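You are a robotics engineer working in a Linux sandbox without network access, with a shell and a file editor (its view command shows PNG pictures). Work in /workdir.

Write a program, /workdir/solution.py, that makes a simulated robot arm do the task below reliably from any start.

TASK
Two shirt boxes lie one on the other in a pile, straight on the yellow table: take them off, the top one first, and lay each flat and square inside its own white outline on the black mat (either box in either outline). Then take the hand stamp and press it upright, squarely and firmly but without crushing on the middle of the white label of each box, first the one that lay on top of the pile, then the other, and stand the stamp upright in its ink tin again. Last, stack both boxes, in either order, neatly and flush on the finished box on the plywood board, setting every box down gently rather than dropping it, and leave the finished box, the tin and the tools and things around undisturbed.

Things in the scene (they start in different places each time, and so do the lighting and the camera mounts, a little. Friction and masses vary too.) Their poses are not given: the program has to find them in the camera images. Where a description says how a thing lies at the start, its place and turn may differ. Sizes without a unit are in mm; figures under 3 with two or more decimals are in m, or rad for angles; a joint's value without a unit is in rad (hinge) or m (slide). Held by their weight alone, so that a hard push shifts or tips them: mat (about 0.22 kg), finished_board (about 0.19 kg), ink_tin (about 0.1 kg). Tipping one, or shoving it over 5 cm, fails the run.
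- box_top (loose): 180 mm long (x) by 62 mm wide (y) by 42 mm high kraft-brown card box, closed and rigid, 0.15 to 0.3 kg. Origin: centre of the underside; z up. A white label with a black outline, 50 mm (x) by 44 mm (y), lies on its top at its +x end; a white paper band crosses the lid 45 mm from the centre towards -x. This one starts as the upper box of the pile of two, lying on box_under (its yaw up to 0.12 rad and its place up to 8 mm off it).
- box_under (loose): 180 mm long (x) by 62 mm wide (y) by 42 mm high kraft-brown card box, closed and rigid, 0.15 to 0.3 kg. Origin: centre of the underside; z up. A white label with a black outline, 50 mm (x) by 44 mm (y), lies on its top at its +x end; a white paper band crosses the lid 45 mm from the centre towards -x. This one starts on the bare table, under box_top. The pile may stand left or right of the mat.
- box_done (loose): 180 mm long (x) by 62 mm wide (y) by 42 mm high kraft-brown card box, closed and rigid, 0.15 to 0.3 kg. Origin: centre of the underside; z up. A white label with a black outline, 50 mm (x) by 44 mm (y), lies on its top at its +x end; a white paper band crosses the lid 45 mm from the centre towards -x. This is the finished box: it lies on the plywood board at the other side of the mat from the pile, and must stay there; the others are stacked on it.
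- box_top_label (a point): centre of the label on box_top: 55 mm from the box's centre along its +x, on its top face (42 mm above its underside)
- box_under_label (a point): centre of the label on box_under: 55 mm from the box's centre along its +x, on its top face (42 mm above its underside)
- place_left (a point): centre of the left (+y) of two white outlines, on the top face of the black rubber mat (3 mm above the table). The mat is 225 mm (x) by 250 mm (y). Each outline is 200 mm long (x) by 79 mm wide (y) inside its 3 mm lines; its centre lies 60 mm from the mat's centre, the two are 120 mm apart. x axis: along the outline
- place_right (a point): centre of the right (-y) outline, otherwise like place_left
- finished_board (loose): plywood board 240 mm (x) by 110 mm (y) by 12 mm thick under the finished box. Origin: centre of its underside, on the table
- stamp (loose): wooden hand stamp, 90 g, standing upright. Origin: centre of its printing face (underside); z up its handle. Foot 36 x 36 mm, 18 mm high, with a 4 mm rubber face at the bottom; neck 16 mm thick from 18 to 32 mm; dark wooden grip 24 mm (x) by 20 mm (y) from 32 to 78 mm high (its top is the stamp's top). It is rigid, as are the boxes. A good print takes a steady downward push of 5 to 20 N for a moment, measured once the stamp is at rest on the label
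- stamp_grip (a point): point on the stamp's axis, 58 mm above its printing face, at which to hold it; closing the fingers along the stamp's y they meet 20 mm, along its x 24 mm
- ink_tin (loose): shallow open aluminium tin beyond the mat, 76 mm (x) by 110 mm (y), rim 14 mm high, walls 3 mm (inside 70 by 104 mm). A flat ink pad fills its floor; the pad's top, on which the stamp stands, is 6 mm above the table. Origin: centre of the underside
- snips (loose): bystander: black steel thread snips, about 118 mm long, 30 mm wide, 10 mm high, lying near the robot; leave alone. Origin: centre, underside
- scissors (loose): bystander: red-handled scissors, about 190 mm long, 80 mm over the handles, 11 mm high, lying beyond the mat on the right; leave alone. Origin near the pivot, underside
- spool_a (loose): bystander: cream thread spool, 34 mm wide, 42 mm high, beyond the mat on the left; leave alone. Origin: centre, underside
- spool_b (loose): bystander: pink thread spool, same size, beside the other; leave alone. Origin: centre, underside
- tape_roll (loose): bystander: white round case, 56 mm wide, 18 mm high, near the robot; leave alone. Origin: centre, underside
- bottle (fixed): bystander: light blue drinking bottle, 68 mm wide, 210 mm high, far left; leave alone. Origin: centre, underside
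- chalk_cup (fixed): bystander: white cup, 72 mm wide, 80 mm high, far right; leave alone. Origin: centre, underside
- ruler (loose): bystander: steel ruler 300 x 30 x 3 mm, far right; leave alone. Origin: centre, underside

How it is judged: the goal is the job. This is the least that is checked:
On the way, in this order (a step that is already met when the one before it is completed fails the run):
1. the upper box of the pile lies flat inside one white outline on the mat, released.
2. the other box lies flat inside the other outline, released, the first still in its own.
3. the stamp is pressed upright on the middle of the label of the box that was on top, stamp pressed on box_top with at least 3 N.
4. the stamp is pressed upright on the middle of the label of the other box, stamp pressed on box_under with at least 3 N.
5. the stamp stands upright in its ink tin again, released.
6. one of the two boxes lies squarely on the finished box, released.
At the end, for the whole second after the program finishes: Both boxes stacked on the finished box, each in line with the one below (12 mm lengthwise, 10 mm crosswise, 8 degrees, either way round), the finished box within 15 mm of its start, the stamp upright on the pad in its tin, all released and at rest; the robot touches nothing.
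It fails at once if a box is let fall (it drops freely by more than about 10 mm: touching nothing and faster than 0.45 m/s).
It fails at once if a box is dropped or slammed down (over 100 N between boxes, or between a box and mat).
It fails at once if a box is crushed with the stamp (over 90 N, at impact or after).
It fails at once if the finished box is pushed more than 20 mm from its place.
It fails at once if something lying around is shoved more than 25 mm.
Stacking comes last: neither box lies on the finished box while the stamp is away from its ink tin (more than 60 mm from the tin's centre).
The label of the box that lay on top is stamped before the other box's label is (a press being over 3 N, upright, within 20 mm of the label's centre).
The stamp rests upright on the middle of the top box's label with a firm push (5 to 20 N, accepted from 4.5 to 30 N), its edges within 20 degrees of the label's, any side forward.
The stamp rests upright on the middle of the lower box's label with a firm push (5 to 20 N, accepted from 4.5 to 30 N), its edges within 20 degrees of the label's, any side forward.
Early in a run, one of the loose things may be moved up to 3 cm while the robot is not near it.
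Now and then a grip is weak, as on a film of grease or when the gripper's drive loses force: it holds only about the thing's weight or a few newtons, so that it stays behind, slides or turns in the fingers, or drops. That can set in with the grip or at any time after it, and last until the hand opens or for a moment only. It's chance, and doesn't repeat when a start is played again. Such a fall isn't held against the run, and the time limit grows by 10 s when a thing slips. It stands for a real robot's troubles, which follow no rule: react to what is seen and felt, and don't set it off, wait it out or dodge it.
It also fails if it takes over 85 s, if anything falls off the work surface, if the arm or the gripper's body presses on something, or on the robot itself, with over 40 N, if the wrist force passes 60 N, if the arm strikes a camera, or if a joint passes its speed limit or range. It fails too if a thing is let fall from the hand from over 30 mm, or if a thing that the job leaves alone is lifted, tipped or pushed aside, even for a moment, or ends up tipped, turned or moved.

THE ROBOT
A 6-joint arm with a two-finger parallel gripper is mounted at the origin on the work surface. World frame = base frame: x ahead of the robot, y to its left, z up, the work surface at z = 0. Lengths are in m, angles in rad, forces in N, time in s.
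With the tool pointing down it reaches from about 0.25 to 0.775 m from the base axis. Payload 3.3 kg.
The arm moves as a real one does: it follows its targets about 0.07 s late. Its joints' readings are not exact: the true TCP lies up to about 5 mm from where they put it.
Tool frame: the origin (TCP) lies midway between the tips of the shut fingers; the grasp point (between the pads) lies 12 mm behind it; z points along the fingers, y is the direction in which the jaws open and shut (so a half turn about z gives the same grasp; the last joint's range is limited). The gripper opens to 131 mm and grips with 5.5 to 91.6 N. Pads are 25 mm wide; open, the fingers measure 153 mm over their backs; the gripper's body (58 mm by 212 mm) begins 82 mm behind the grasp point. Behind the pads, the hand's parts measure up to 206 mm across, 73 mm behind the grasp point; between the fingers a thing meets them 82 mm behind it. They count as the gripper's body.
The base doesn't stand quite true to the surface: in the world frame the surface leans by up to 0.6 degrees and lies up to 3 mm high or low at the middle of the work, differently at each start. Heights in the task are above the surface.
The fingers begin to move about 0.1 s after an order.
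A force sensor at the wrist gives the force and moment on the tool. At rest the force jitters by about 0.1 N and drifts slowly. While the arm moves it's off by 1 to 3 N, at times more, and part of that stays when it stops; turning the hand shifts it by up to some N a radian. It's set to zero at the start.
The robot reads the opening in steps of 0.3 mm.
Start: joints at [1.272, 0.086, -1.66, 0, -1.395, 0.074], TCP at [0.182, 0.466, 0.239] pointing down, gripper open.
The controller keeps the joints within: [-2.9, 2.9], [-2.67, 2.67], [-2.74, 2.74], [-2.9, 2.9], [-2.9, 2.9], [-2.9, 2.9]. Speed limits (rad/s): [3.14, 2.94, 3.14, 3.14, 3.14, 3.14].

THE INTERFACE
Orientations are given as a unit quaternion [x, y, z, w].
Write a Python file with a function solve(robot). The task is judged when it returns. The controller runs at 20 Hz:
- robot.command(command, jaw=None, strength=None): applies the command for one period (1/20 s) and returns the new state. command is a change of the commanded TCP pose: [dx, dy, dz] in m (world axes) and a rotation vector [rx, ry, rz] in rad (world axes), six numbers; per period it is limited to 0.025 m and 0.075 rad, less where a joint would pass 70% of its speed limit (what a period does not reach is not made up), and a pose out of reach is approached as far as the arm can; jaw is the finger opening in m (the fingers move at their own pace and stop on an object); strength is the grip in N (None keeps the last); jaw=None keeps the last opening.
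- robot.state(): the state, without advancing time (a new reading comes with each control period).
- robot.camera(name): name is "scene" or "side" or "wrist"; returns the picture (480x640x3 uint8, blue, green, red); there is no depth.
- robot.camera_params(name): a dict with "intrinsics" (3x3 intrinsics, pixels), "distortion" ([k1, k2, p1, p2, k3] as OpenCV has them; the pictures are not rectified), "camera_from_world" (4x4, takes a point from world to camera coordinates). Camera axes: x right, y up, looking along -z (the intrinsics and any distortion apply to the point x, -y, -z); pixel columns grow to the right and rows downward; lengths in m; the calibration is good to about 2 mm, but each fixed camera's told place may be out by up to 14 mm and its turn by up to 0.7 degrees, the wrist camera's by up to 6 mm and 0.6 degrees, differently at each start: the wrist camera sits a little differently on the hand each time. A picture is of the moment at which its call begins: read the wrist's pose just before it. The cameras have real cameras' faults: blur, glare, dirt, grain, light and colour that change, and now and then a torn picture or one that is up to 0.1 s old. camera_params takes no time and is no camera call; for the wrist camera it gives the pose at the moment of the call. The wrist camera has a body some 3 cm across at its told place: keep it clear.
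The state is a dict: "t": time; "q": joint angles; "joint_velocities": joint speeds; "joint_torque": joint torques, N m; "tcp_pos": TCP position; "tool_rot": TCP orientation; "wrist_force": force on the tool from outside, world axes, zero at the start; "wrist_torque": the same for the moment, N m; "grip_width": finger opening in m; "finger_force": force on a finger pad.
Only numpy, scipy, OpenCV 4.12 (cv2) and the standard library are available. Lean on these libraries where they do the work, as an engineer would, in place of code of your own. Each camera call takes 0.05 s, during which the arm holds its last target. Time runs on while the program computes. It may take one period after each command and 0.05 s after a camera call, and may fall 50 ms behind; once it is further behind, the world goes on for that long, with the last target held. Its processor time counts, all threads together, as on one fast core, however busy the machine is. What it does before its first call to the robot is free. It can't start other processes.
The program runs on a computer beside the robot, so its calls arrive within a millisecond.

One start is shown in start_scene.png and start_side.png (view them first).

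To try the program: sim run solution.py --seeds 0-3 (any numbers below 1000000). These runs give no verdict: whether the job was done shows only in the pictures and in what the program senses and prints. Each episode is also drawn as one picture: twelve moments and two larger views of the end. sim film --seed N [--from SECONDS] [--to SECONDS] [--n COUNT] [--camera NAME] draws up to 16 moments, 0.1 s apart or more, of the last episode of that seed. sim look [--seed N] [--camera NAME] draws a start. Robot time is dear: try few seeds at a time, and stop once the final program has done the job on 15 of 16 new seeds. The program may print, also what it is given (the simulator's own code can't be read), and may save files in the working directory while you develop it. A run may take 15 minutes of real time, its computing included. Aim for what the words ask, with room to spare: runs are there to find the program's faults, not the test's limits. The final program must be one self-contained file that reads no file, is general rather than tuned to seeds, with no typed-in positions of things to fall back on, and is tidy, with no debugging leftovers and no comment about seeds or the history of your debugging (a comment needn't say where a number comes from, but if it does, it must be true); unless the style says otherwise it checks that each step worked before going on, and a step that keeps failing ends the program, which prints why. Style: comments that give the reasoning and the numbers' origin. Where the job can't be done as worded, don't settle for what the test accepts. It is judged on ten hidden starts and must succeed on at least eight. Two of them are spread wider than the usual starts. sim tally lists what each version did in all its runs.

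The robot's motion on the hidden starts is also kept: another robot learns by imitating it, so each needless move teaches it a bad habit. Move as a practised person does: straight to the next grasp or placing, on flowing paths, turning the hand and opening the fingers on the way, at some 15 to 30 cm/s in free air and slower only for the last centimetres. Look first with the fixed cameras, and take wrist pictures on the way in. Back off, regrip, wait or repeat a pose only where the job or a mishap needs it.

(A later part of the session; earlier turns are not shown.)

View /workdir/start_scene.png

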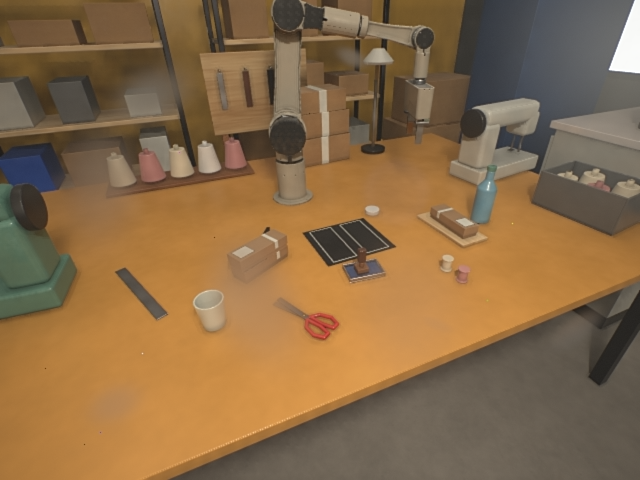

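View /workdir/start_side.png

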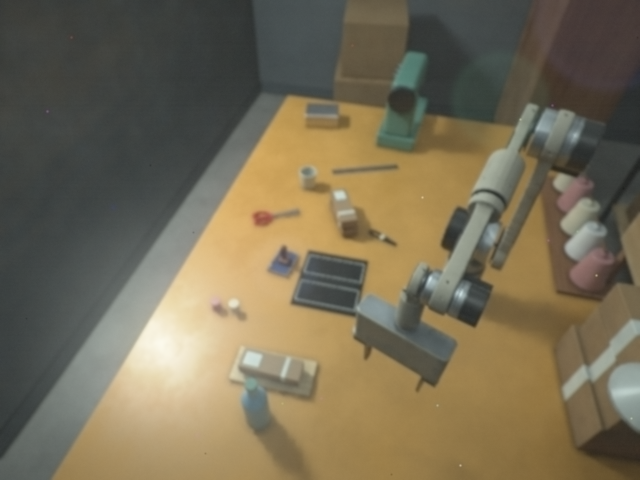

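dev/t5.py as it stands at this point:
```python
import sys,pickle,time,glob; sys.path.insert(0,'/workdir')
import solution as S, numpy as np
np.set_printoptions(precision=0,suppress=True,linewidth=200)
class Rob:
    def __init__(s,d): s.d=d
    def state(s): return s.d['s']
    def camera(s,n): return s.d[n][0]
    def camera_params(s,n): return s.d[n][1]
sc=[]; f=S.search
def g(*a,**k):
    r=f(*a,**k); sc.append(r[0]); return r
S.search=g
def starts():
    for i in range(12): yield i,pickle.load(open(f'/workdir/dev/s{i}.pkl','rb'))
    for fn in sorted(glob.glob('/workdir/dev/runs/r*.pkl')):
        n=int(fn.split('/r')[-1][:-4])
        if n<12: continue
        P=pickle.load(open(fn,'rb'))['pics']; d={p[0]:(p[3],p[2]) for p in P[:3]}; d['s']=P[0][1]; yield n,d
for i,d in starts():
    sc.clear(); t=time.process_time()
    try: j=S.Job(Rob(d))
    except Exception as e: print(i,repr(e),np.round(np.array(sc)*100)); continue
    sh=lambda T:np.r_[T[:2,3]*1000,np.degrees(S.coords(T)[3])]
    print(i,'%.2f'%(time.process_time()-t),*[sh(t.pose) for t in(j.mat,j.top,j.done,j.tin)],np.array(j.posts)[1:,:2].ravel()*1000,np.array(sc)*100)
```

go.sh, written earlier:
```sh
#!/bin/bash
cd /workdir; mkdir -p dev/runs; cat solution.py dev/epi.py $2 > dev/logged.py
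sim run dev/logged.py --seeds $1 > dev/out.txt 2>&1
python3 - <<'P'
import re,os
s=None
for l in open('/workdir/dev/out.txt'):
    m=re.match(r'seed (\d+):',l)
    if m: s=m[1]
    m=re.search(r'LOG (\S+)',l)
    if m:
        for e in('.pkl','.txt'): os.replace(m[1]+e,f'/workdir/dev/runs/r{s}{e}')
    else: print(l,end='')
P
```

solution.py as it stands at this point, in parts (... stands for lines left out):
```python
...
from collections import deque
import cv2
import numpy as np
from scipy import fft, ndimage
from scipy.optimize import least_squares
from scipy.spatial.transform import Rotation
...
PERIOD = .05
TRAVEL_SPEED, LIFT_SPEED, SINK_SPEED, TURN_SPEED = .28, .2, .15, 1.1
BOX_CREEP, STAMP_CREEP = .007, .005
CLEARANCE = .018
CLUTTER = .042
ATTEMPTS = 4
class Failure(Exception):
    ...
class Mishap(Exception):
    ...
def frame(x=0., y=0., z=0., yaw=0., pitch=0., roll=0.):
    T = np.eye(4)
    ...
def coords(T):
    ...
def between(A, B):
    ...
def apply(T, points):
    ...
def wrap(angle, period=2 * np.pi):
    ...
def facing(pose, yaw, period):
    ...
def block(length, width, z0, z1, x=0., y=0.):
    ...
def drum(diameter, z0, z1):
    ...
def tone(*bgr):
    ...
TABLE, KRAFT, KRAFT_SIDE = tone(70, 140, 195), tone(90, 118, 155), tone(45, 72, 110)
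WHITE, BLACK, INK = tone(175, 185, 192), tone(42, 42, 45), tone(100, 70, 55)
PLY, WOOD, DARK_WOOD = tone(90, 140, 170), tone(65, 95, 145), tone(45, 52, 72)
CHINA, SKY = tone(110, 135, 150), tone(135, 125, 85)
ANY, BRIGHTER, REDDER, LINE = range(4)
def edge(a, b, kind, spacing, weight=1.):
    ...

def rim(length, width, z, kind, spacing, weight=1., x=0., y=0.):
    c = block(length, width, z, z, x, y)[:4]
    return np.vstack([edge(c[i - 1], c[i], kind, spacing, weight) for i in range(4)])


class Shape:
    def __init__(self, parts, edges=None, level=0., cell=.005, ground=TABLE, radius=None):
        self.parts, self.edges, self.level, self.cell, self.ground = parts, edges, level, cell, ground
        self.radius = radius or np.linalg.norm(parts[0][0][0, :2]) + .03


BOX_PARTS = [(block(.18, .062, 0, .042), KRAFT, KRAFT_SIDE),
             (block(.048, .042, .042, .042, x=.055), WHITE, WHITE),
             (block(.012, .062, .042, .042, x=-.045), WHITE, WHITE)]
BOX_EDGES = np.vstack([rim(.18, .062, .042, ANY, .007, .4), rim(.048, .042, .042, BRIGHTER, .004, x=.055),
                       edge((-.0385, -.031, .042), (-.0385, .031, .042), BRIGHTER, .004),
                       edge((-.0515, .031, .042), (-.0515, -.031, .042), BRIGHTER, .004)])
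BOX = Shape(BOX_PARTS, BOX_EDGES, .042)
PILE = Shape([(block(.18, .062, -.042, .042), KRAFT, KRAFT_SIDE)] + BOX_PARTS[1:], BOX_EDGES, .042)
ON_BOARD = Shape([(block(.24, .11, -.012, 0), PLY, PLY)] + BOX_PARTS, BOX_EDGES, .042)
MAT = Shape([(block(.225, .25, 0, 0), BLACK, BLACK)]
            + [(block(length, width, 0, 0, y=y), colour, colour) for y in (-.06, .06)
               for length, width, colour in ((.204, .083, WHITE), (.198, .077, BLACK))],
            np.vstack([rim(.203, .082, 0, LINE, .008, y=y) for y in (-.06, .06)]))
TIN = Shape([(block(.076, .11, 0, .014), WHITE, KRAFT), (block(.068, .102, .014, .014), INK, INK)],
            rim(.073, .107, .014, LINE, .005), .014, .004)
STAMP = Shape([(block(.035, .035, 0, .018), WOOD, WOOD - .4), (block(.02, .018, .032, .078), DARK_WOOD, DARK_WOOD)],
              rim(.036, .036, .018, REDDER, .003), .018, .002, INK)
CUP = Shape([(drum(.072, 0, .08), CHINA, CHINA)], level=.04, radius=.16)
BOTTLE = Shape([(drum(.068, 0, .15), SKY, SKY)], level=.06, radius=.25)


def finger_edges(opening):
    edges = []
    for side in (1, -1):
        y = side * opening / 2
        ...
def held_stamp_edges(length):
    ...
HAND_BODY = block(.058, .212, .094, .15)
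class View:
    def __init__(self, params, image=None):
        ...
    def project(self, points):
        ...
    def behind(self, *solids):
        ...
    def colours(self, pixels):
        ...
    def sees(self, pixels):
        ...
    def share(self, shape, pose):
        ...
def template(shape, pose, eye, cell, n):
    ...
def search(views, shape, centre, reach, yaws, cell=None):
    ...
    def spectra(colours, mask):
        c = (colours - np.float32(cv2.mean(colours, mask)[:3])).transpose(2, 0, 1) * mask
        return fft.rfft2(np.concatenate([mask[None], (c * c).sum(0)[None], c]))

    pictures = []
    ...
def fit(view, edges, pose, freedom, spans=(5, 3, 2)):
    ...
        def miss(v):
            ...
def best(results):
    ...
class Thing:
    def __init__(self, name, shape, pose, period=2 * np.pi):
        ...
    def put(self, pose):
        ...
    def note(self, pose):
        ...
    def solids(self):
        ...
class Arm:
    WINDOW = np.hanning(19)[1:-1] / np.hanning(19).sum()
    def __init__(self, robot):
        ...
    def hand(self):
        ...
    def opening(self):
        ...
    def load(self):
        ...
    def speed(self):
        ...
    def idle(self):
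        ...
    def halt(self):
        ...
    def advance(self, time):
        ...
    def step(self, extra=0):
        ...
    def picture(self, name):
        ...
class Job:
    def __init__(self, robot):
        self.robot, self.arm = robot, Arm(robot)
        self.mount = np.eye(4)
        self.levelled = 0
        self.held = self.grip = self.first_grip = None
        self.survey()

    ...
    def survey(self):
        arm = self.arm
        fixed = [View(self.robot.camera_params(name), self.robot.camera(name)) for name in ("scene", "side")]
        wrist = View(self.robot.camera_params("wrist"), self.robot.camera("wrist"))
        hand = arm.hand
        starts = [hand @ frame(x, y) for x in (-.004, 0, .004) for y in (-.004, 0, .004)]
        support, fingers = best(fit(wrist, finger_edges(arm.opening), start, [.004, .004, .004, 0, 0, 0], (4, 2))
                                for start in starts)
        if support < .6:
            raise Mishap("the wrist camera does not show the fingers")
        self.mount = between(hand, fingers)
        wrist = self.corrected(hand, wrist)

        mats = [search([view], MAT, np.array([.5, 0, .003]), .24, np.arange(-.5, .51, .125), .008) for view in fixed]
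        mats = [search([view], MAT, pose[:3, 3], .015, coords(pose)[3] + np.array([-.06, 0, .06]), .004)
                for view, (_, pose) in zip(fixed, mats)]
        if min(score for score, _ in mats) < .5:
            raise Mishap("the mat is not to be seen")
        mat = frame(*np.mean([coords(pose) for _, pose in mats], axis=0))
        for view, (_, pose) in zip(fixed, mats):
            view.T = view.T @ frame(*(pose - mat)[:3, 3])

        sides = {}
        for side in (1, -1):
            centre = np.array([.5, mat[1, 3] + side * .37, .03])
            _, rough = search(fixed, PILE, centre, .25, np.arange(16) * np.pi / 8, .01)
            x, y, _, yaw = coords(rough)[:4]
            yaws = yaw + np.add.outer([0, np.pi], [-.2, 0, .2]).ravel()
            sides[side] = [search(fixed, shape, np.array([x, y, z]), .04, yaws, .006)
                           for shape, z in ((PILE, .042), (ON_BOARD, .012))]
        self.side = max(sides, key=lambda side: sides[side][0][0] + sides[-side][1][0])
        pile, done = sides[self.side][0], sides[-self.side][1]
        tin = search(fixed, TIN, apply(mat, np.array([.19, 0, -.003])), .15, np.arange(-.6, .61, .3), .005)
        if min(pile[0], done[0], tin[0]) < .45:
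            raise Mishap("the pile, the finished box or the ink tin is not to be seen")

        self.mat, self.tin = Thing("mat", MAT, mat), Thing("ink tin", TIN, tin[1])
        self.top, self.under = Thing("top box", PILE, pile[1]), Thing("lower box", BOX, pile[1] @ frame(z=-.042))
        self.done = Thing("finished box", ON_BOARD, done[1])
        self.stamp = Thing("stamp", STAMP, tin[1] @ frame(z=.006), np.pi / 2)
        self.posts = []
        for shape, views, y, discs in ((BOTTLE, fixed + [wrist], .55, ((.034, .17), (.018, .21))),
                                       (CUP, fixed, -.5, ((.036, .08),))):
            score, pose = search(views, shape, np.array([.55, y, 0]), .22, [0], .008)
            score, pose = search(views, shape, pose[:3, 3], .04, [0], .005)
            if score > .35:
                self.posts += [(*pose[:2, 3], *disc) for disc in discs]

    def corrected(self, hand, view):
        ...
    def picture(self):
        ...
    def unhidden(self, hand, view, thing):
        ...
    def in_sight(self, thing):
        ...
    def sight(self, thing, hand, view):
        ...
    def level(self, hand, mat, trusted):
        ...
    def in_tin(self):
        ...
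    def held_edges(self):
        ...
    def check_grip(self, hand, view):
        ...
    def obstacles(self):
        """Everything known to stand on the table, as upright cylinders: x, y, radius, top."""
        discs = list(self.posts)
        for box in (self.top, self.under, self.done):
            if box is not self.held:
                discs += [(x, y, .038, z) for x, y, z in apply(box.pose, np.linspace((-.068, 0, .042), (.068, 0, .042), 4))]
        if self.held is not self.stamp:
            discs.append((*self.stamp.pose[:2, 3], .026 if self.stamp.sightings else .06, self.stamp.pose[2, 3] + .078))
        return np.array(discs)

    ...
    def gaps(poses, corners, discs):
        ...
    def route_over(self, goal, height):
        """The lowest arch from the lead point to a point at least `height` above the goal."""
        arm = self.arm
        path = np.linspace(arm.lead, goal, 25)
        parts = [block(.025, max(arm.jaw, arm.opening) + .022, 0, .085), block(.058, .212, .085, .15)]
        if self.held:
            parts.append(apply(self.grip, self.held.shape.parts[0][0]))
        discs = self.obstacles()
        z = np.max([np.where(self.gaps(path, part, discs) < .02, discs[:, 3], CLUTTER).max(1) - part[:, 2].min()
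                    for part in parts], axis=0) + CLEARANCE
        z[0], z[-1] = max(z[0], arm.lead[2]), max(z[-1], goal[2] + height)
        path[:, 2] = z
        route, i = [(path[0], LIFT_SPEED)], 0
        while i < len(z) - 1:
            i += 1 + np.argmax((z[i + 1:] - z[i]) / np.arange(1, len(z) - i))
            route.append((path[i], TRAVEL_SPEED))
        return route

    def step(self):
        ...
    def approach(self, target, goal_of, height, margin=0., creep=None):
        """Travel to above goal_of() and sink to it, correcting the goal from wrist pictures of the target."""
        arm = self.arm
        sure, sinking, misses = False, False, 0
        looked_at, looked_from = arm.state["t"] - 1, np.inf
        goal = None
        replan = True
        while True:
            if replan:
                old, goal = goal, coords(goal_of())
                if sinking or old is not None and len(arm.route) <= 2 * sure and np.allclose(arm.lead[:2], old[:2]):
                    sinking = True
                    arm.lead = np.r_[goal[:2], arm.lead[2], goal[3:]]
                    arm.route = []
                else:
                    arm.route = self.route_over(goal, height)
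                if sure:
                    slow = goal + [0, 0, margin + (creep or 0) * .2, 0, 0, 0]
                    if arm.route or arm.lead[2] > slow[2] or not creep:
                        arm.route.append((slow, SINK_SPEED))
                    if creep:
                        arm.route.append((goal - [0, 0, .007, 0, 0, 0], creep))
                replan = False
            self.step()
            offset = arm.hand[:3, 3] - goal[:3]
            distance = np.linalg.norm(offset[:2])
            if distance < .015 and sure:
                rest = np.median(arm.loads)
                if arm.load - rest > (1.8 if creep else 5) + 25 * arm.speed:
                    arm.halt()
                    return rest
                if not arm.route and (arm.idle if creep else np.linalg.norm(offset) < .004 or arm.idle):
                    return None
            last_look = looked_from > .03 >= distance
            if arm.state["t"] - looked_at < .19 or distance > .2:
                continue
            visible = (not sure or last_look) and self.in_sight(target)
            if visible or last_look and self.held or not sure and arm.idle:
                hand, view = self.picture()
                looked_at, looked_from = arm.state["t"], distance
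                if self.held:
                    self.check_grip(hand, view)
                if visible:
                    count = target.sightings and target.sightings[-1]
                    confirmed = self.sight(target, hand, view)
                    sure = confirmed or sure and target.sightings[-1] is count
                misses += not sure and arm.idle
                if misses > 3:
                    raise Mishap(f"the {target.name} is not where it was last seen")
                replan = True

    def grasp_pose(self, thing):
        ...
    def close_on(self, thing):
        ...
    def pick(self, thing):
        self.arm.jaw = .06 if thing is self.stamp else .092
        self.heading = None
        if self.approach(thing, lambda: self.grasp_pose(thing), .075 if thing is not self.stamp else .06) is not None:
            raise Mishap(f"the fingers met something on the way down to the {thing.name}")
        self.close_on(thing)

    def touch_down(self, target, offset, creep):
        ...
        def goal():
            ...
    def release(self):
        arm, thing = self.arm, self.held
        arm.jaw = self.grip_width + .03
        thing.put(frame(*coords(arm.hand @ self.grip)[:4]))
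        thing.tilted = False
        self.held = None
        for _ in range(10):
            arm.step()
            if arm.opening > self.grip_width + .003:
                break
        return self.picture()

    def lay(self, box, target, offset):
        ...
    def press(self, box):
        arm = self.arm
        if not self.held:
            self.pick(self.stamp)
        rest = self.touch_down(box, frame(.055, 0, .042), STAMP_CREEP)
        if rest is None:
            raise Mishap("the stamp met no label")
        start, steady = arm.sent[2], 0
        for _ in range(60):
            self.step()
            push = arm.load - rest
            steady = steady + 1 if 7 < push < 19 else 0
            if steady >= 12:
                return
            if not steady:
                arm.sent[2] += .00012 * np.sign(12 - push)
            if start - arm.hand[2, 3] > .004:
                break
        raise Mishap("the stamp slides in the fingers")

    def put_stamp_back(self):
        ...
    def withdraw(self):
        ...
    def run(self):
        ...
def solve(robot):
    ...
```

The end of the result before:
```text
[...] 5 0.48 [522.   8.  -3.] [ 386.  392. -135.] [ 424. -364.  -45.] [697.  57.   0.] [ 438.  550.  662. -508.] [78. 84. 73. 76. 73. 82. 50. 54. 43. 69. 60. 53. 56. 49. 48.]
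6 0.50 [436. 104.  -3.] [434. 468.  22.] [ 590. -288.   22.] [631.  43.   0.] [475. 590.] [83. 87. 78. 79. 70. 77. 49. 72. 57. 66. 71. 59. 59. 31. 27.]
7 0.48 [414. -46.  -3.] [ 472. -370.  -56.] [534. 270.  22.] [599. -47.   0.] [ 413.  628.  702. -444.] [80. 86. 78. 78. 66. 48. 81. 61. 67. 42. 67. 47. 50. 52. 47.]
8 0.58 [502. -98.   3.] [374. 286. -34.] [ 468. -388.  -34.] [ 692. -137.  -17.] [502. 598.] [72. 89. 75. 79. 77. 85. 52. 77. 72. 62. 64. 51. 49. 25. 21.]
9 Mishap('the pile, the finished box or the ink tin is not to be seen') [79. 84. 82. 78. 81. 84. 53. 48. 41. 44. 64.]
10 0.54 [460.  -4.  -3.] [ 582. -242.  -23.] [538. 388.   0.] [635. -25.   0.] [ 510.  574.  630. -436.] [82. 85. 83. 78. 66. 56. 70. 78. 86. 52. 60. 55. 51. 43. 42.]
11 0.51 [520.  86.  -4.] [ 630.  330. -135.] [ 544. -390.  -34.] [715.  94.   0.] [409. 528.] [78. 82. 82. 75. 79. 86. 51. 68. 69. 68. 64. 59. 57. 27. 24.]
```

```bash
cd /workdir; python3 - <<'E'
s=open('solution.py').read()
s=s.replace('''    def __init__(self, parts, edges=None, level=0., cell=.005, ground=TABLE, radius=None):
''','''    def __init__(self, parts, edges=None, level=0., cell=.005, ground=TABLE, radius=None, hue_only=False):
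        self.hue_only = hue_only
''')
s=s.replace("level=.04, radius=.16)","level=.04, radius=.16, hue_only=True)").replace("level=.06, radius=.25)","level=.06, radius=.25, hue_only=True)")
s=s.replace('''        c = (colours - np.float32(cv2.mean(colours, mask)[:3])).transpose(2, 0, 1) * mask
''','''        c = (colours - np.float32(cv2.mean(colours, mask)[:3])).transpose(2, 0, 1) * mask
        if shape.hue_only:
            c -= c.mean(0)
''')
a=s.index("        sides = {}"); b=s.index("        tin = search(fixed")
s=s[:a]+'''        def box_at(side, shape, z):
            centre = np.array([.5, mat[1, 3] + side * .37, z])
            _, pose = search(fixed, shape, centre, .25, np.arange(20) * np.pi / 10, .01)
            return search(fixed, shape, pose[:3, 3], .03, coords(pose)[3] + np.array([-.15, 0, .15]), .006)

        layouts = [(box_at(side, PILE, .042), box_at(-side, ON_BOARD, .012), side) for side in (1, -1)]
        pile, done, self.side = max(layouts, key=lambda layout: layout[0][0] + layout[1][0])
'''+s[b:]
open('solution.py','w').write(s)
E
python3 dev/t5.py
```

```text
0 1.22 [436.  46.  -4.] [ 440. -398.   -9.] [590. 346. -18.] [621.  84.   0.] [ 459.  561.  641. -417.] [75. 82. 65. 75. 64. 60. 53. 48. 69. 72. 77. 76. 67. 73. 73. 78. 73.]
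1 1.14 [486.  36.   4.] [ 364. -308.   81.] [590. 250. -27.] [671.  18.   0.] [ 430.  590.  670. -484.] [81. 84. 84. 76. 55. 54. 53. 52. 78. 86. 66. 78. 64. 75. 79. 69. 68.]
2 0.97 [ 510. -112.   -3.] [ 450. -382.    9.] [396. 238.   0.] [700. -43.   0.] [ 510.  545.  686. -473.] [79. 83. 82. 75. 45. 45. 55. 51. 69. 75. 59. 64. 66. 76. 70. 77. 75.]
3 1.20 [430.  -8.   2.] [ 530. -322.  153.] [460. 392. -18.] [630. -32.   0.] [ 462.  566.  689. -479.] [80. 86. 76. 73. 41. 37. 57. 52. 59. 65. 68. 69. 67. 68. 72. 74. 69.]
4 1.25 [470.   8.  -3.] [ 454. -262. -135.] [500. 444.  18.] [650.  37.   0.] [ 424.  636.  617. -476.] [75. 84. 73. 77. 59. 58. 48. 47. 75. 82. 73. 76. 68. 69. 77. 60. 55.]
5 0.88 [522.   8.  -3.] [ 390.  388. -144.] [ 420. -362.  -45.] [697.  57.   0.] [ 435.  550.  662. -508.] [78. 84. 73. 76. 77. 85. 68. 69. 47. 44. 47. 49. 60. 74. 79. 73. 75.]
6 1.06 [436. 104.  -3.] [ 440.  470. -162.] [ 590. -286.   18.] [631.  43.   0.] [ 472.  588.  630. -468.] [83. 87. 78. 79. 73. 77. 69. 68. 63. 56. 50. 46. 71. 76. 79. 57. 55.]
7 0.99 [414. -46.  -3.] [ 470. -366.  -54.] [536. 268.  27.] [599. -47.   0.] [ 413.  628.  697. -444.] [80. 86. 78. 78. 55. 48. 48. 50. 66. 67. 77. 81. 67. 71. 77. 78. 78.]
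8 1.18 [502. -98.   3.] [374. 286. -36.] [ 464. -388.  -27.] [ 692. -137.  -17.] [ 502.  598.  617. -476.] [72. 89. 75. 79. 79. 86. 63. 63. 74. 72. 53. 53. 64. 78. 80. 53. 45.]
9 1.05 [510.  24.   3.] [514. 360.  18.] [ 480. -240.    9.] [685. 115.   0.] [ 451.  569.  681. -449.] [79. 84. 82. 78. 82. 85. 60. 69. 44. 42. 55. 53. 64. 74. 75. 75. 73.]
10 1.10 [460.  -4.  -3.] [ 580. -242.  -27.] [540. 386.   0.] [635. -25.   0.] [ 512.  572.  633. -436.] [82. 85. 83. 78. 61. 56. 54. 51. 77. 87. 67. 70. 60. 79. 74. 66. 65.]
11 0.96 [520.  86.  -4.] [ 630.  330. -135.] [ 544. -394.  -27.] [715.  94.   0.] [406. 531.] [78. 82. 82. 75. 77. 86. 65. 70. 68. 70. 53. 52. 64. 73. 75. 44. 33.]
```

```bash
cd /workdir; python3 - <<'E'
s=open('solution.py').read()
s=s.replace('''            if score > .35:
                self.posts +=''','''            self.posts +=''')
open('solution.py','w').write(s)
E
time dev/go.sh 0; cat dev/runs/r0.txt
```

```text
seed 0: ran (19.05 s, 0.3 s of it while the program computed)
  peaks (forces smoothed over 0.04 s; joint_speed as a share of its limit): {'wrist_N': 20.58, 'joint_speed': 0.32}
  printed:
    Stopped: the stamp is not where it was last seen
    8.50 TOUCH top box on mat 11.55 rel [ 0.2  0.6  1.1  0.  -0.1  0. ]
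    8.75 LAID top box sup 0.95 [0.2 0.5 1.1 0.2 0.  0. ]
    15.05 TOUCH lower box on mat 8.33 rel [ 0.1  0.6 -1.5  0.  -0.1  0. ]
    15.30 LAID lower box sup 1.00 [ 0.1  0.5 -1.5  0.1  0.   0. ]
    17.70 MISHAP in press the stamp is not where it was last seen
seed 0 drawn, picture: /workdir/pics/film_14_0.png
1 run
0.05 PIC 0 scene
0.10 PIC 1 side
0.15 PIC 2 wrist
0.40 survey 
    mat [436.   46.    3.   -3.7] 
    top box [ 440.  -398.    42.    -8.6] 
    finished box [590. 346.  12. -18.] 
    ink tin [620.6  83.7   0.    0. ] 
 [[ 459.  561.   34.  170.]
 [ 459.  561.   18.  210.]
 [ 641. -417.   36.   80.]] [-2.7 -2.4  4.5  0.   0.   0. ]
3.30 PIC 3 wrist
3.30   sight top box False score 0.67 sup 0.90 [ 454.3 -416.5   40.4   -6.6    0.     0. ] -> [ 454.3 -416.5   40.4   -6.6] hand [ 385.6 -222.5  153.     6.9]
3.55 PIC 4 wrist
3.55   sight top box True score 0.61 sup 0.88 [ 454.3 -416.3   41.8   -6.6    0.     0. ] -> [ 454.3 -416.3   41.8   -6.6] hand [ 406.1 -288.5  145.4    1.2]
4.00 PIC 5 wrist
4.00   sight top box True score 0.76 sup 0.94 [ 454.6 -415.7   41.3   -6.7    0.     0. ] -> [ 454.5 -416.    41.3   -6.6] hand [ 450.1 -402.7  130.    -5.7]
4.95 PIC 6 wrist
4.95 CLOSED top box 61.98 sup 0.92 [  0.8   0.9 -12.7   0.1  -0.   -0. ] expected [  0.3  -0.5 -12.7  -0.   -0.   -0. ]
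6.55 PIC 7 wrist
6.55   grip sup 0.94 [  1.5   0.9 -12.5   0.1  -1.   -0. ] using [  0.8   0.9 -12.7   0.1  -0.   -0. ]
6.55   sight mat False score 0.80 sup 1.00 [456.7  15.1   3.9  -3.8  -0.7   1.4] -> [456.7  15.1   3.9  -3.8] hand [443.2 -74.7  73.9  -5.1]
6.80 PIC 8 wrist
6.80   grip sup 0.97 [  1.2   0.9 -12.3   0.1  -0.5  -0. ] using [  0.8   0.9 -12.7   0.1  -0.   -0. ]
6.80   sight mat False score 0.63 sup 0.91 [457.1  20.3   4.2  -3.3  -0.6   5.1] -> [456.7  15.1   3.9  -3.8] hand [443.   -6.5  76.9  -4.7]
7.05 PIC 9 wrist
7.05   grip sup 0.89 [  1.3   0.9 -12.1   0.1  -0.6  -0. ] using [  0.8   0.9 -12.7   0.1  -0.   -0. ]
7.05   sight mat True score 0.81 sup 1.00 [457.2  14.4   4.   -4.    0.6   0.2] -> [457.2  14.4   4.   -4. ] hand [450.6  45.8 108.3  -4.3]
7.30 PIC 10 wrist
7.30   grip sup 0.97 [  0.5   0.9 -11.6   0.1   0.5  -0. ] using [  0.8   0.9 -12.7   0.1  -0.   -0. ]
7.30   sight mat True score 0.85 sup 1.00 [456.7  14.1   3.4  -4.    0.1   0.2] -> [456.7  14.1   3.4  -4. ] hand [458.5  73.7 113.   -4. ]
8.50 TOUCH top box on mat 11.55 rel [ 0.2  0.6  1.1  0.  -0.1  0. ]
8.75 PIC 11 wrist
8.75 LAID top box sup 0.95 [0.2 0.5 1.1 0.2 0.  0. ]
10.35 PIC 12 wrist
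10.35   sight lower box False score 0.66 sup 0.85 [ 454.5 -414.4   -1.2   -0.1    0.     0. ] -> [ 454.5 -414.4   -1.2   -0.1] hand [ 446.7 -226.5   81.    -6.8]
10.60 PIC 13 wrist
10.60   sight lower box True score 0.70 sup 0.90 [ 454.4 -414.2   -0.3   -0.1    0.     0. ] -> [ 454.4 -414.2   -0.3   -0.1] hand [ 444.3 -296.3   84.6   -6.9]
11.00 PIC 14 wrist
11.00   sight lower box True score 0.74 sup 0.95 [ 453.9 -413.7   -0.8   -0.2    0.     0. ] -> [ 454.1 -413.9   -0.8   -0.2] hand [ 453.2 -402.4   85.5   -1.1]
11.95 PIC 15 wrist
11.95 CLOSED lower box 61.98 sup 0.92 [  1.    0.8 -12.6   0.3  -0.   -0. ] expected [  0.7  -0.1 -12.6   0.   -0.   -0. ]
13.20 PIC 16 wrist
13.20   grip sup 0.90 [  1.1   0.8 -11.9   0.3  -0.1  -0. ] using [  1.    0.8 -12.6   0.3  -0.   -0. ]
13.20   sight mat False score 0.67 sup 0.36 [464.1  21.6   8.1  -9.8  -0.6   0.8] -> [456.7  14.1   3.4  -4. ] hand [ 453.7 -228.3   75.5   -2.4]
13.45 PIC 17 wrist
13.45   grip sup 0.95 [  1.2   0.8 -12.    0.3  -0.3  -0. ] using [  1.    0.8 -12.6   0.3  -0.   -0. ]
13.45   sight mat True score 0.75 sup 1.00 [456.   14.4   6.5  -4.1  -0.7   0.6] -> [456.3  14.4   5.2  -4.1] hand [ 453.3 -158.    75.5   -3.3]
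13.80 PIC 18 wrist
13.80   grip sup 0.91 [  0.5   0.8 -11.3   0.3   0.8  -0. ] using [  1.    0.8 -12.6   0.3  -0.   -0. ]
15.05 TOUCH lower box on mat 8.33 rel [ 0.1  0.6 -1.5  0.  -0.1  0. ]
15.30 PIC 19 wrist
15.30 LAID lower box sup 1.00 [ 0.1  0.5 -1.5  0.1  0.   0. ]
15.95 PIC 20 wrist
15.95   sight ink tin False score 0.64 sup 0.72 [634.6  67.2   5.1   1.5   0.    0. ] -> [634.6  67.2   5.1   1.5] hand [475.2 -29.3  76.2  -4.1]
15.95   sight stamp False score 0.53 sup 0.77 [631.7  73.1  11.1   2.8   0.    0. ] -> [631.7  73.1  11.1   2.8] hand [475.2 -29.3  76.2  -4.1]
16.20 PIC 21 wrist
16.20   sight ink tin True score 0.59 sup 0.72 [634.2  68.1   1.5   1.4   0.    0. ] -> [634.2  68.1   1.5   1.4] hand [528.4  10.   98.5  -2.5]
16.20   sight stamp False score 0.50 sup 0.45 [632.6  66.9   7.5   2.9   0.    0. ] -> [631.7  73.1   7.5   2.8] hand [528.4  10.   98.5  -2.5]
16.45 PIC 22 wrist
16.45   sight ink tin False score 0.35 sup 0.27 [584.2  69.4 -10.    1.1   0.    0. ] -> [634.2  68.1   1.5   1.4] hand [587.4  45.2 111.    0.2]
16.45   sight stamp False score 0.46 sup 0.17 [641.3  86.9   7.5  -5.6   0.    0. ] -> [631.7  73.1   7.5   2.8] hand [587.4  45.2 111.    0.2]
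16.70 PIC 23 wrist
16.70   sight ink tin False score 0.40 sup 0.30 [625.8  71.   24.3   2.7   0.    0. ] -> [634.2  68.1   1.5   1.4] hand [630.4  68.7 112.9   2.3]
16.70   sight stamp False score 0.36 sup 0.24 [645.1  90.6   7.5  19.3   0.    0. ] -> [631.7  73.1   7.5   2.8] hand [630.4  68.7 112.9   2.3]
16.95 PIC 24 wrist
16.95   sight ink tin False score 0.37 sup 0.21 [623.4  66.5   0.2   2.1   0.    0. ] -> [634.2  68.1   1.5   1.4] hand [631.4  71.5 112.7   2.6]
16.95   sight stamp False score 0.36 sup 0.11 [652.9  94.6   7.5  31.8   0.    0. ] -> [631.7  73.1   7.5   2.8] hand [631.4  71.5 112.7   2.6]
17.20 PIC 25 wrist
17.20   sight ink tin False score 0.36 sup 0.19 [625.4  67.3   3.3   1.7   0.    0. ] -> [634.2  68.1   1.5   1.4] hand [631.1  72.8 112.7   2.8]
17.20   sight stamp False score 0.35 sup 0.15 [649.2  96.6   7.5   9.5   0.    0. ] -> [631.7  73.1   7.5   2.8] hand [631.1  72.8 112.7   2.8]
17.45 PIC 26 wrist
17.45   sight ink tin False score 0.35 sup 0.19 [623.6  67.4   5.    2.2   0.    0. ] -> [634.2  68.1   1.5   1.4] hand [631.   73.1 112.9   2.8]
17.45   sight stamp False score 0.35 sup 0.10 [651.3  94.5   7.5  37.8   0.    0. ] -> [631.7  73.1   7.5   2.8] hand [631.   73.1 112.9   2.8]
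17.70 PIC 27 wrist
17.70   sight ink tin False score 0.34 sup 0.06 [637.5  19.4  18.3   5.7   0.    0. ] -> [634.2  68.1   1.5   1.4] hand [631.5  73.2 113.6   2.8]
17.70   sight stamp False score 0.35 sup 0.11 [648.7  97.8   7.5   9.6   0.    0. ] -> [631.7  73.1   7.5   2.8] hand [631.5  73.2 113.6   2.8]
17.70 MISHAP in press the stamp is not where it was last seen

real	0m54.983s
user	0m0.066s
sys	0m0.026s
```

```bash
cd /workdir; cat > dev/pics.py <<'E'
import sys,pickle,cv2,numpy as np
P=pickle.load(open(f'/workdir/dev/runs/r{sys.argv[1]}.pkl','rb'))['pics']
ims=[]
for k in sys.argv[2:]:
    n,s,p,im=P[int(k)]; im=im.copy()
    im=im[:340] if n=='wrist' else im[100:440].copy()
    cv2.putText(im,f"{k} t{s['t']:.2f}",(5,20),0,.6,(255,255,255),2); ims.append(im)
while len(ims)%3: ims.append(ims[0]*0)
cv2.imwrite('/workdir/dev/a.png',np.vstack([np.hstack(ims[k:k+3]) for k in range(0,len(ims),3)]))
E
python3 dev/pics.py 0 8 16 18 20 21 22 23 24 19
```

View /workdir/dev/a.png

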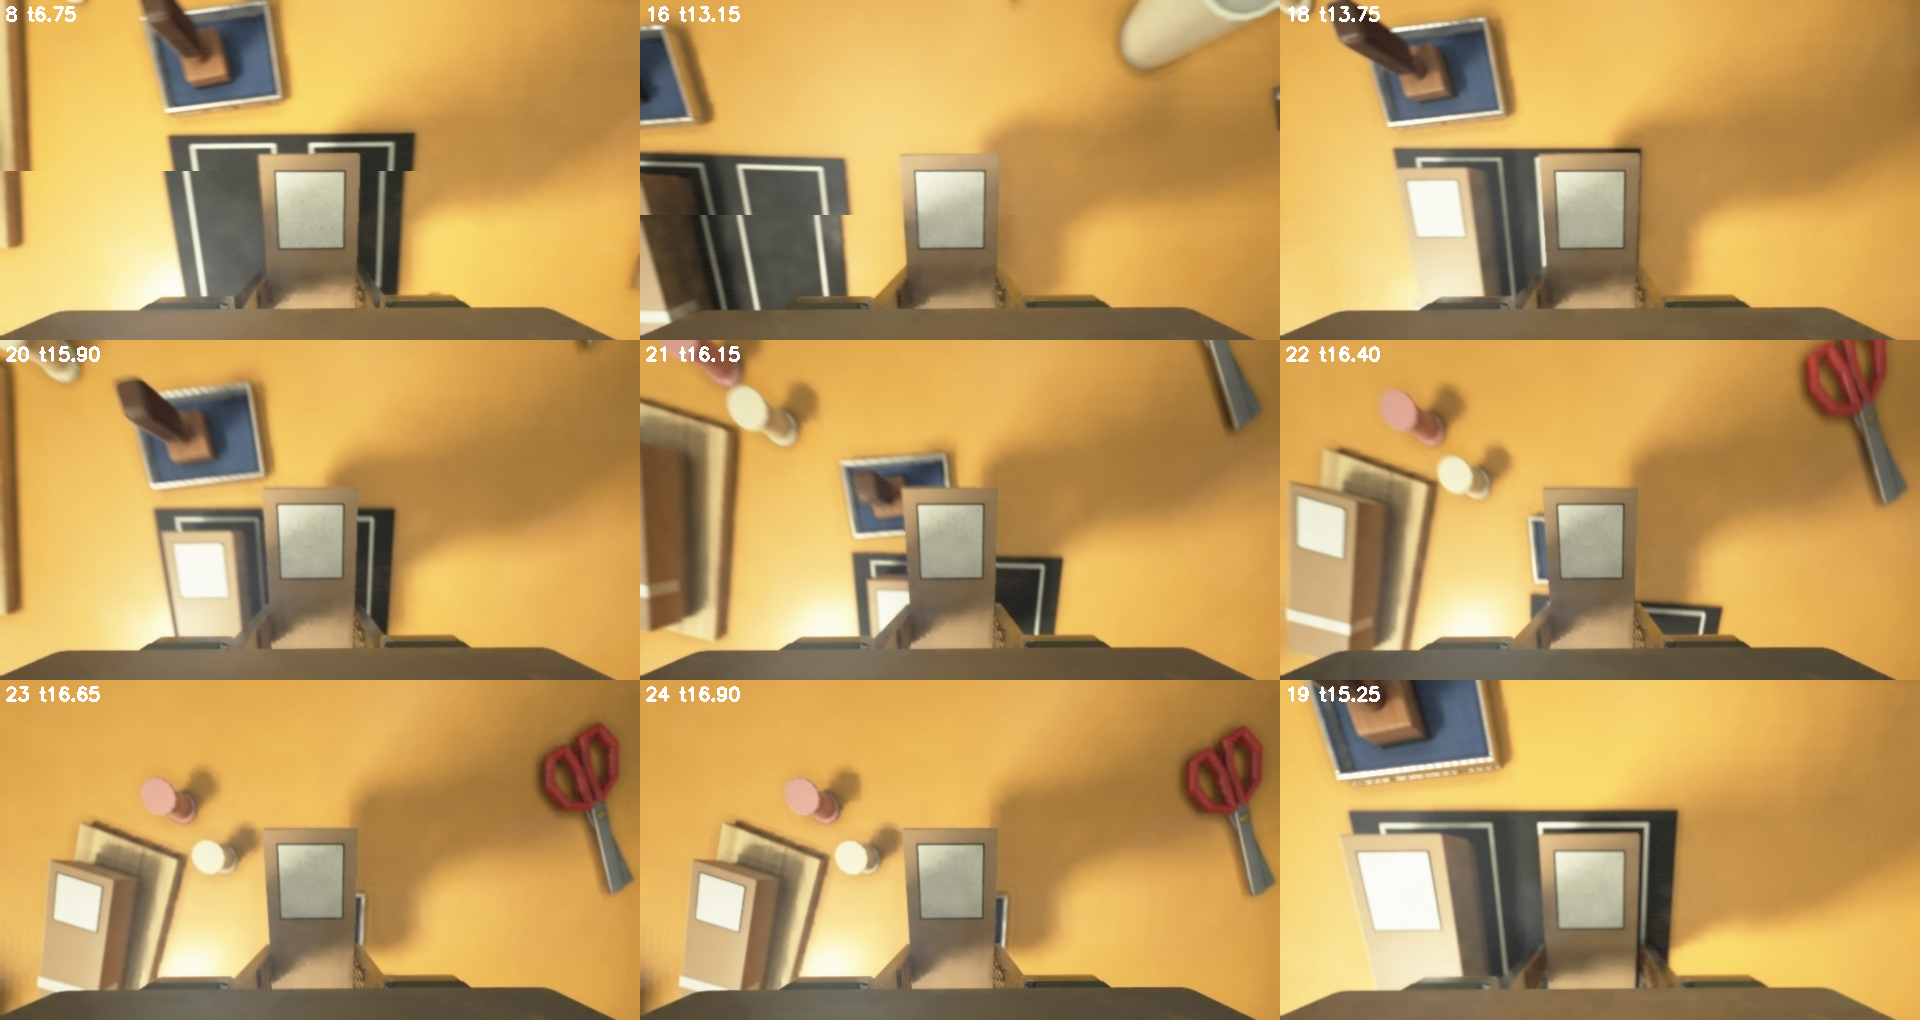

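```bash
cd /workdir; python3 - <<'E'
s=open('solution.py').read()
s=s.replace("        self.arm.jaw = .06 if thing is self.stamp else .092\n","        self.arm.jaw = self.arm.jaw or .092\n")
s=s.replace('''            self.step()
            offset = arm.hand''','''            if not self.held and arm.hand[2, 3] > self.clear_at:
                arm.jaw = .056 if target is self.stamp else .092
            self.step()
            offset = arm.hand''')
s=s.replace("        self.held = None\n        for _ in range(10)","        self.held, self.clear_at = None, apply(thing.pose, thing.shape.parts[-1][0])[:, 2].max()\n        for _ in range(10)")
s=s.replace("        self.levelled = 0\n","        self.levelled = 0\n        self.clear_at = 0.\n")
s=s.replace('''        z = np.max([np.where(self.gaps(path, part, discs) < .02, discs[:, 3], CLUTTER).max(1) - part[:, 2].min()
                    for part in parts], axis=0) + CLEARANCE
''','''        z = np.zeros(len(path))
        for part in parts:
            gaps = self.gaps(path, part, discs)
            close = gaps < np.clip(gaps[[0, -1]].min(0) - .005, .008, .02)
            z = np.maximum(z, np.where(close, discs[:, 3], CLUTTER).max(1) + CLEARANCE - part[:, 2].min())
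''')
s=s.replace(".026 if self.stamp.sightings else .06",".026 if self.stamp.sightings else .04")
open('solution.py','w').write(s)
E
time dev/go.sh 0-1; sed -n '/15.[0-9]* LAID/,$p' dev/runs/r0.txt | grep -v PIC
```

```text
seed 0: ran (22.78 s, 0.78 s of it while the program computed)
  peaks (forces smoothed over 0.04 s; joint_speed as a share of its limit): {'wrist_N': 18.97, 'joint_speed': 0.49}
  printed:
    Stopped: the top box is not where it was last seen
    8.87 TOUCH top box on mat 21.63 rel [ 0.3  0.2  0.2  0.  -0.1 -0. ]
    9.12 LAID top box sup 0.83 [ 0.3 -0.   0.2  0.3  0.   0. ]
    15.47 TOUCH lower box on mat 14.42 rel [ 0.1  0.5 -1.8  0.  -0.   0. ]
    15.72 LAID lower box sup 1.00 [ 0.1  0.5 -1.8  0.1  0.   0. ]
    21.42 MISHAP in touch_down the top box is not where it was last seen
    21.42 MISHAP in press the top box is not where it was last seen
seed 1: ran (9.36 s, 0.86 s of it while the program computed)
  peaks (forces smoothed over 0.04 s; joint_speed as a share of its limit): {'wrist_N': 5.7, 'joint_speed': 0.31}
  printed:
    Stopped: the top box does not lie true
    7.81 TOUCH top box on mat 2.55 rel [   0.1    3.5   63.6 -179.3   -0.3    0. ]
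    8.06 MISHAP in lay the top box does not lie true
seed 0 drawn, picture: /workdir/pics/film_16_0.png
seed 1 drawn, picture: /workdir/pics/film_16_1.png
2 run
15.72 LAID lower box sup 1.00 [ 0.1  0.5 -1.8  0.1  0.   0. ]
16.37   sight ink tin False score 0.61 sup 0.74 [641.3  72.3   9.5   1.5   0.    0. ] -> [641.3  72.3   9.5   1.5] hand [476.1 -28.8  74.   -4.1]
16.37   sight stamp False score 0.53 sup 0.68 [638.2  78.9  15.5   3.7   0.    0. ] -> [638.2  78.9  15.5   3.7] hand [476.1 -28.8  74.   -4.1]
16.62   sight ink tin False score 0.81 sup 0.98 [634.3  67.8   1.8   1.6   0.    0. ] -> [641.3  72.3   9.5   1.5] hand [530.   11.4  91.7  -2.4]
16.62   sight stamp False score 0.44 sup 0.94 [631.9  72.5  15.5   4.3   0.    0. ] -> [638.2  78.9  15.5   3.7] hand [530.   11.4  91.7  -2.4]
16.87   sight ink tin True score 0.78 sup 1.00 [633.9  67.2   2.1   1.9   0.    0. ] -> [633.9  67.2   2.1   1.9] hand [587.6  46.6 110.5   0.4]
16.87   sight stamp False score 0.29 sup 0.90 [633.3  74.3   8.1   5.4   0.    0. ] -> [638.2  78.9   8.1   3.7] hand [587.6  46.6 110.5   0.4]
17.12   sight ink tin True score 0.79 sup 0.93 [633.7  66.9   2.3   2.1   0.    0. ] -> [633.8  67.    2.2   2. ] hand [635.2  73.3 121.    3. ]
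17.12   sight stamp False score 0.43 sup 0.94 [632.5  74.1   8.2   5.    0.    0. ] -> [638.2  78.9   8.2   3.7] hand [635.2  73.3 121.    3. ]
17.37   sight ink tin True score 0.78 sup 0.93 [633.5  67.    1.8   2.    0.    0. ] -> [633.6  67.    1.9   2. ] hand [638.3  77.  121.2   3.5]
17.37   sight stamp True score 0.44 sup 0.89 [632.3  74.    7.9   5.    0.    0. ] -> [632.3  74.    7.9   5. ] hand [638.3  77.  121.2   3.5]
18.52 CLOSED stamp 20.09 sup 0.68 [  0.7   0.8 -45.3  -0.   -0.1  -0. ] expected [  0.6  -0.  -45.3  -0.   -0.1   0. ]
19.47   grip sup 0.79 [ -0.9   0.8 -48.7  -0.    0.6   0. ] using [  0.7   0.8 -45.3  -0.   -0.1  -0. ]
19.79   grip sup 0.62 [ -1.8   0.8 -53.7   0.   -0.9  -0. ] using [ -2.5   0.8 -50.5   0.   17.6  -0. ]
20.36   grip sup 0.48 [ -6.8   0.8 -32.7   0.   34.1  -0. ] using [ 10.7   0.8 -45.6   0.    5.5  -0. ]
20.92   grip sup 0.71 [ -4.2   0.8 -46.3   0.   29.8   0. ] using [ -2.    0.8 -49.7   0.   17.6   0. ]
21.42   grip sup 0.91 [ -1.7   0.8 -47.1   0.   17.9   0. ] using [ -2.    0.8 -49.7   0.   17.6   0. ]
21.42 MISHAP in touch_down the top box is not where it was last seen
21.42 MISHAP in press the top box is not where it was last seen

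real	1m4.568s
user	0m0.071s
sys	0m0.044s
```

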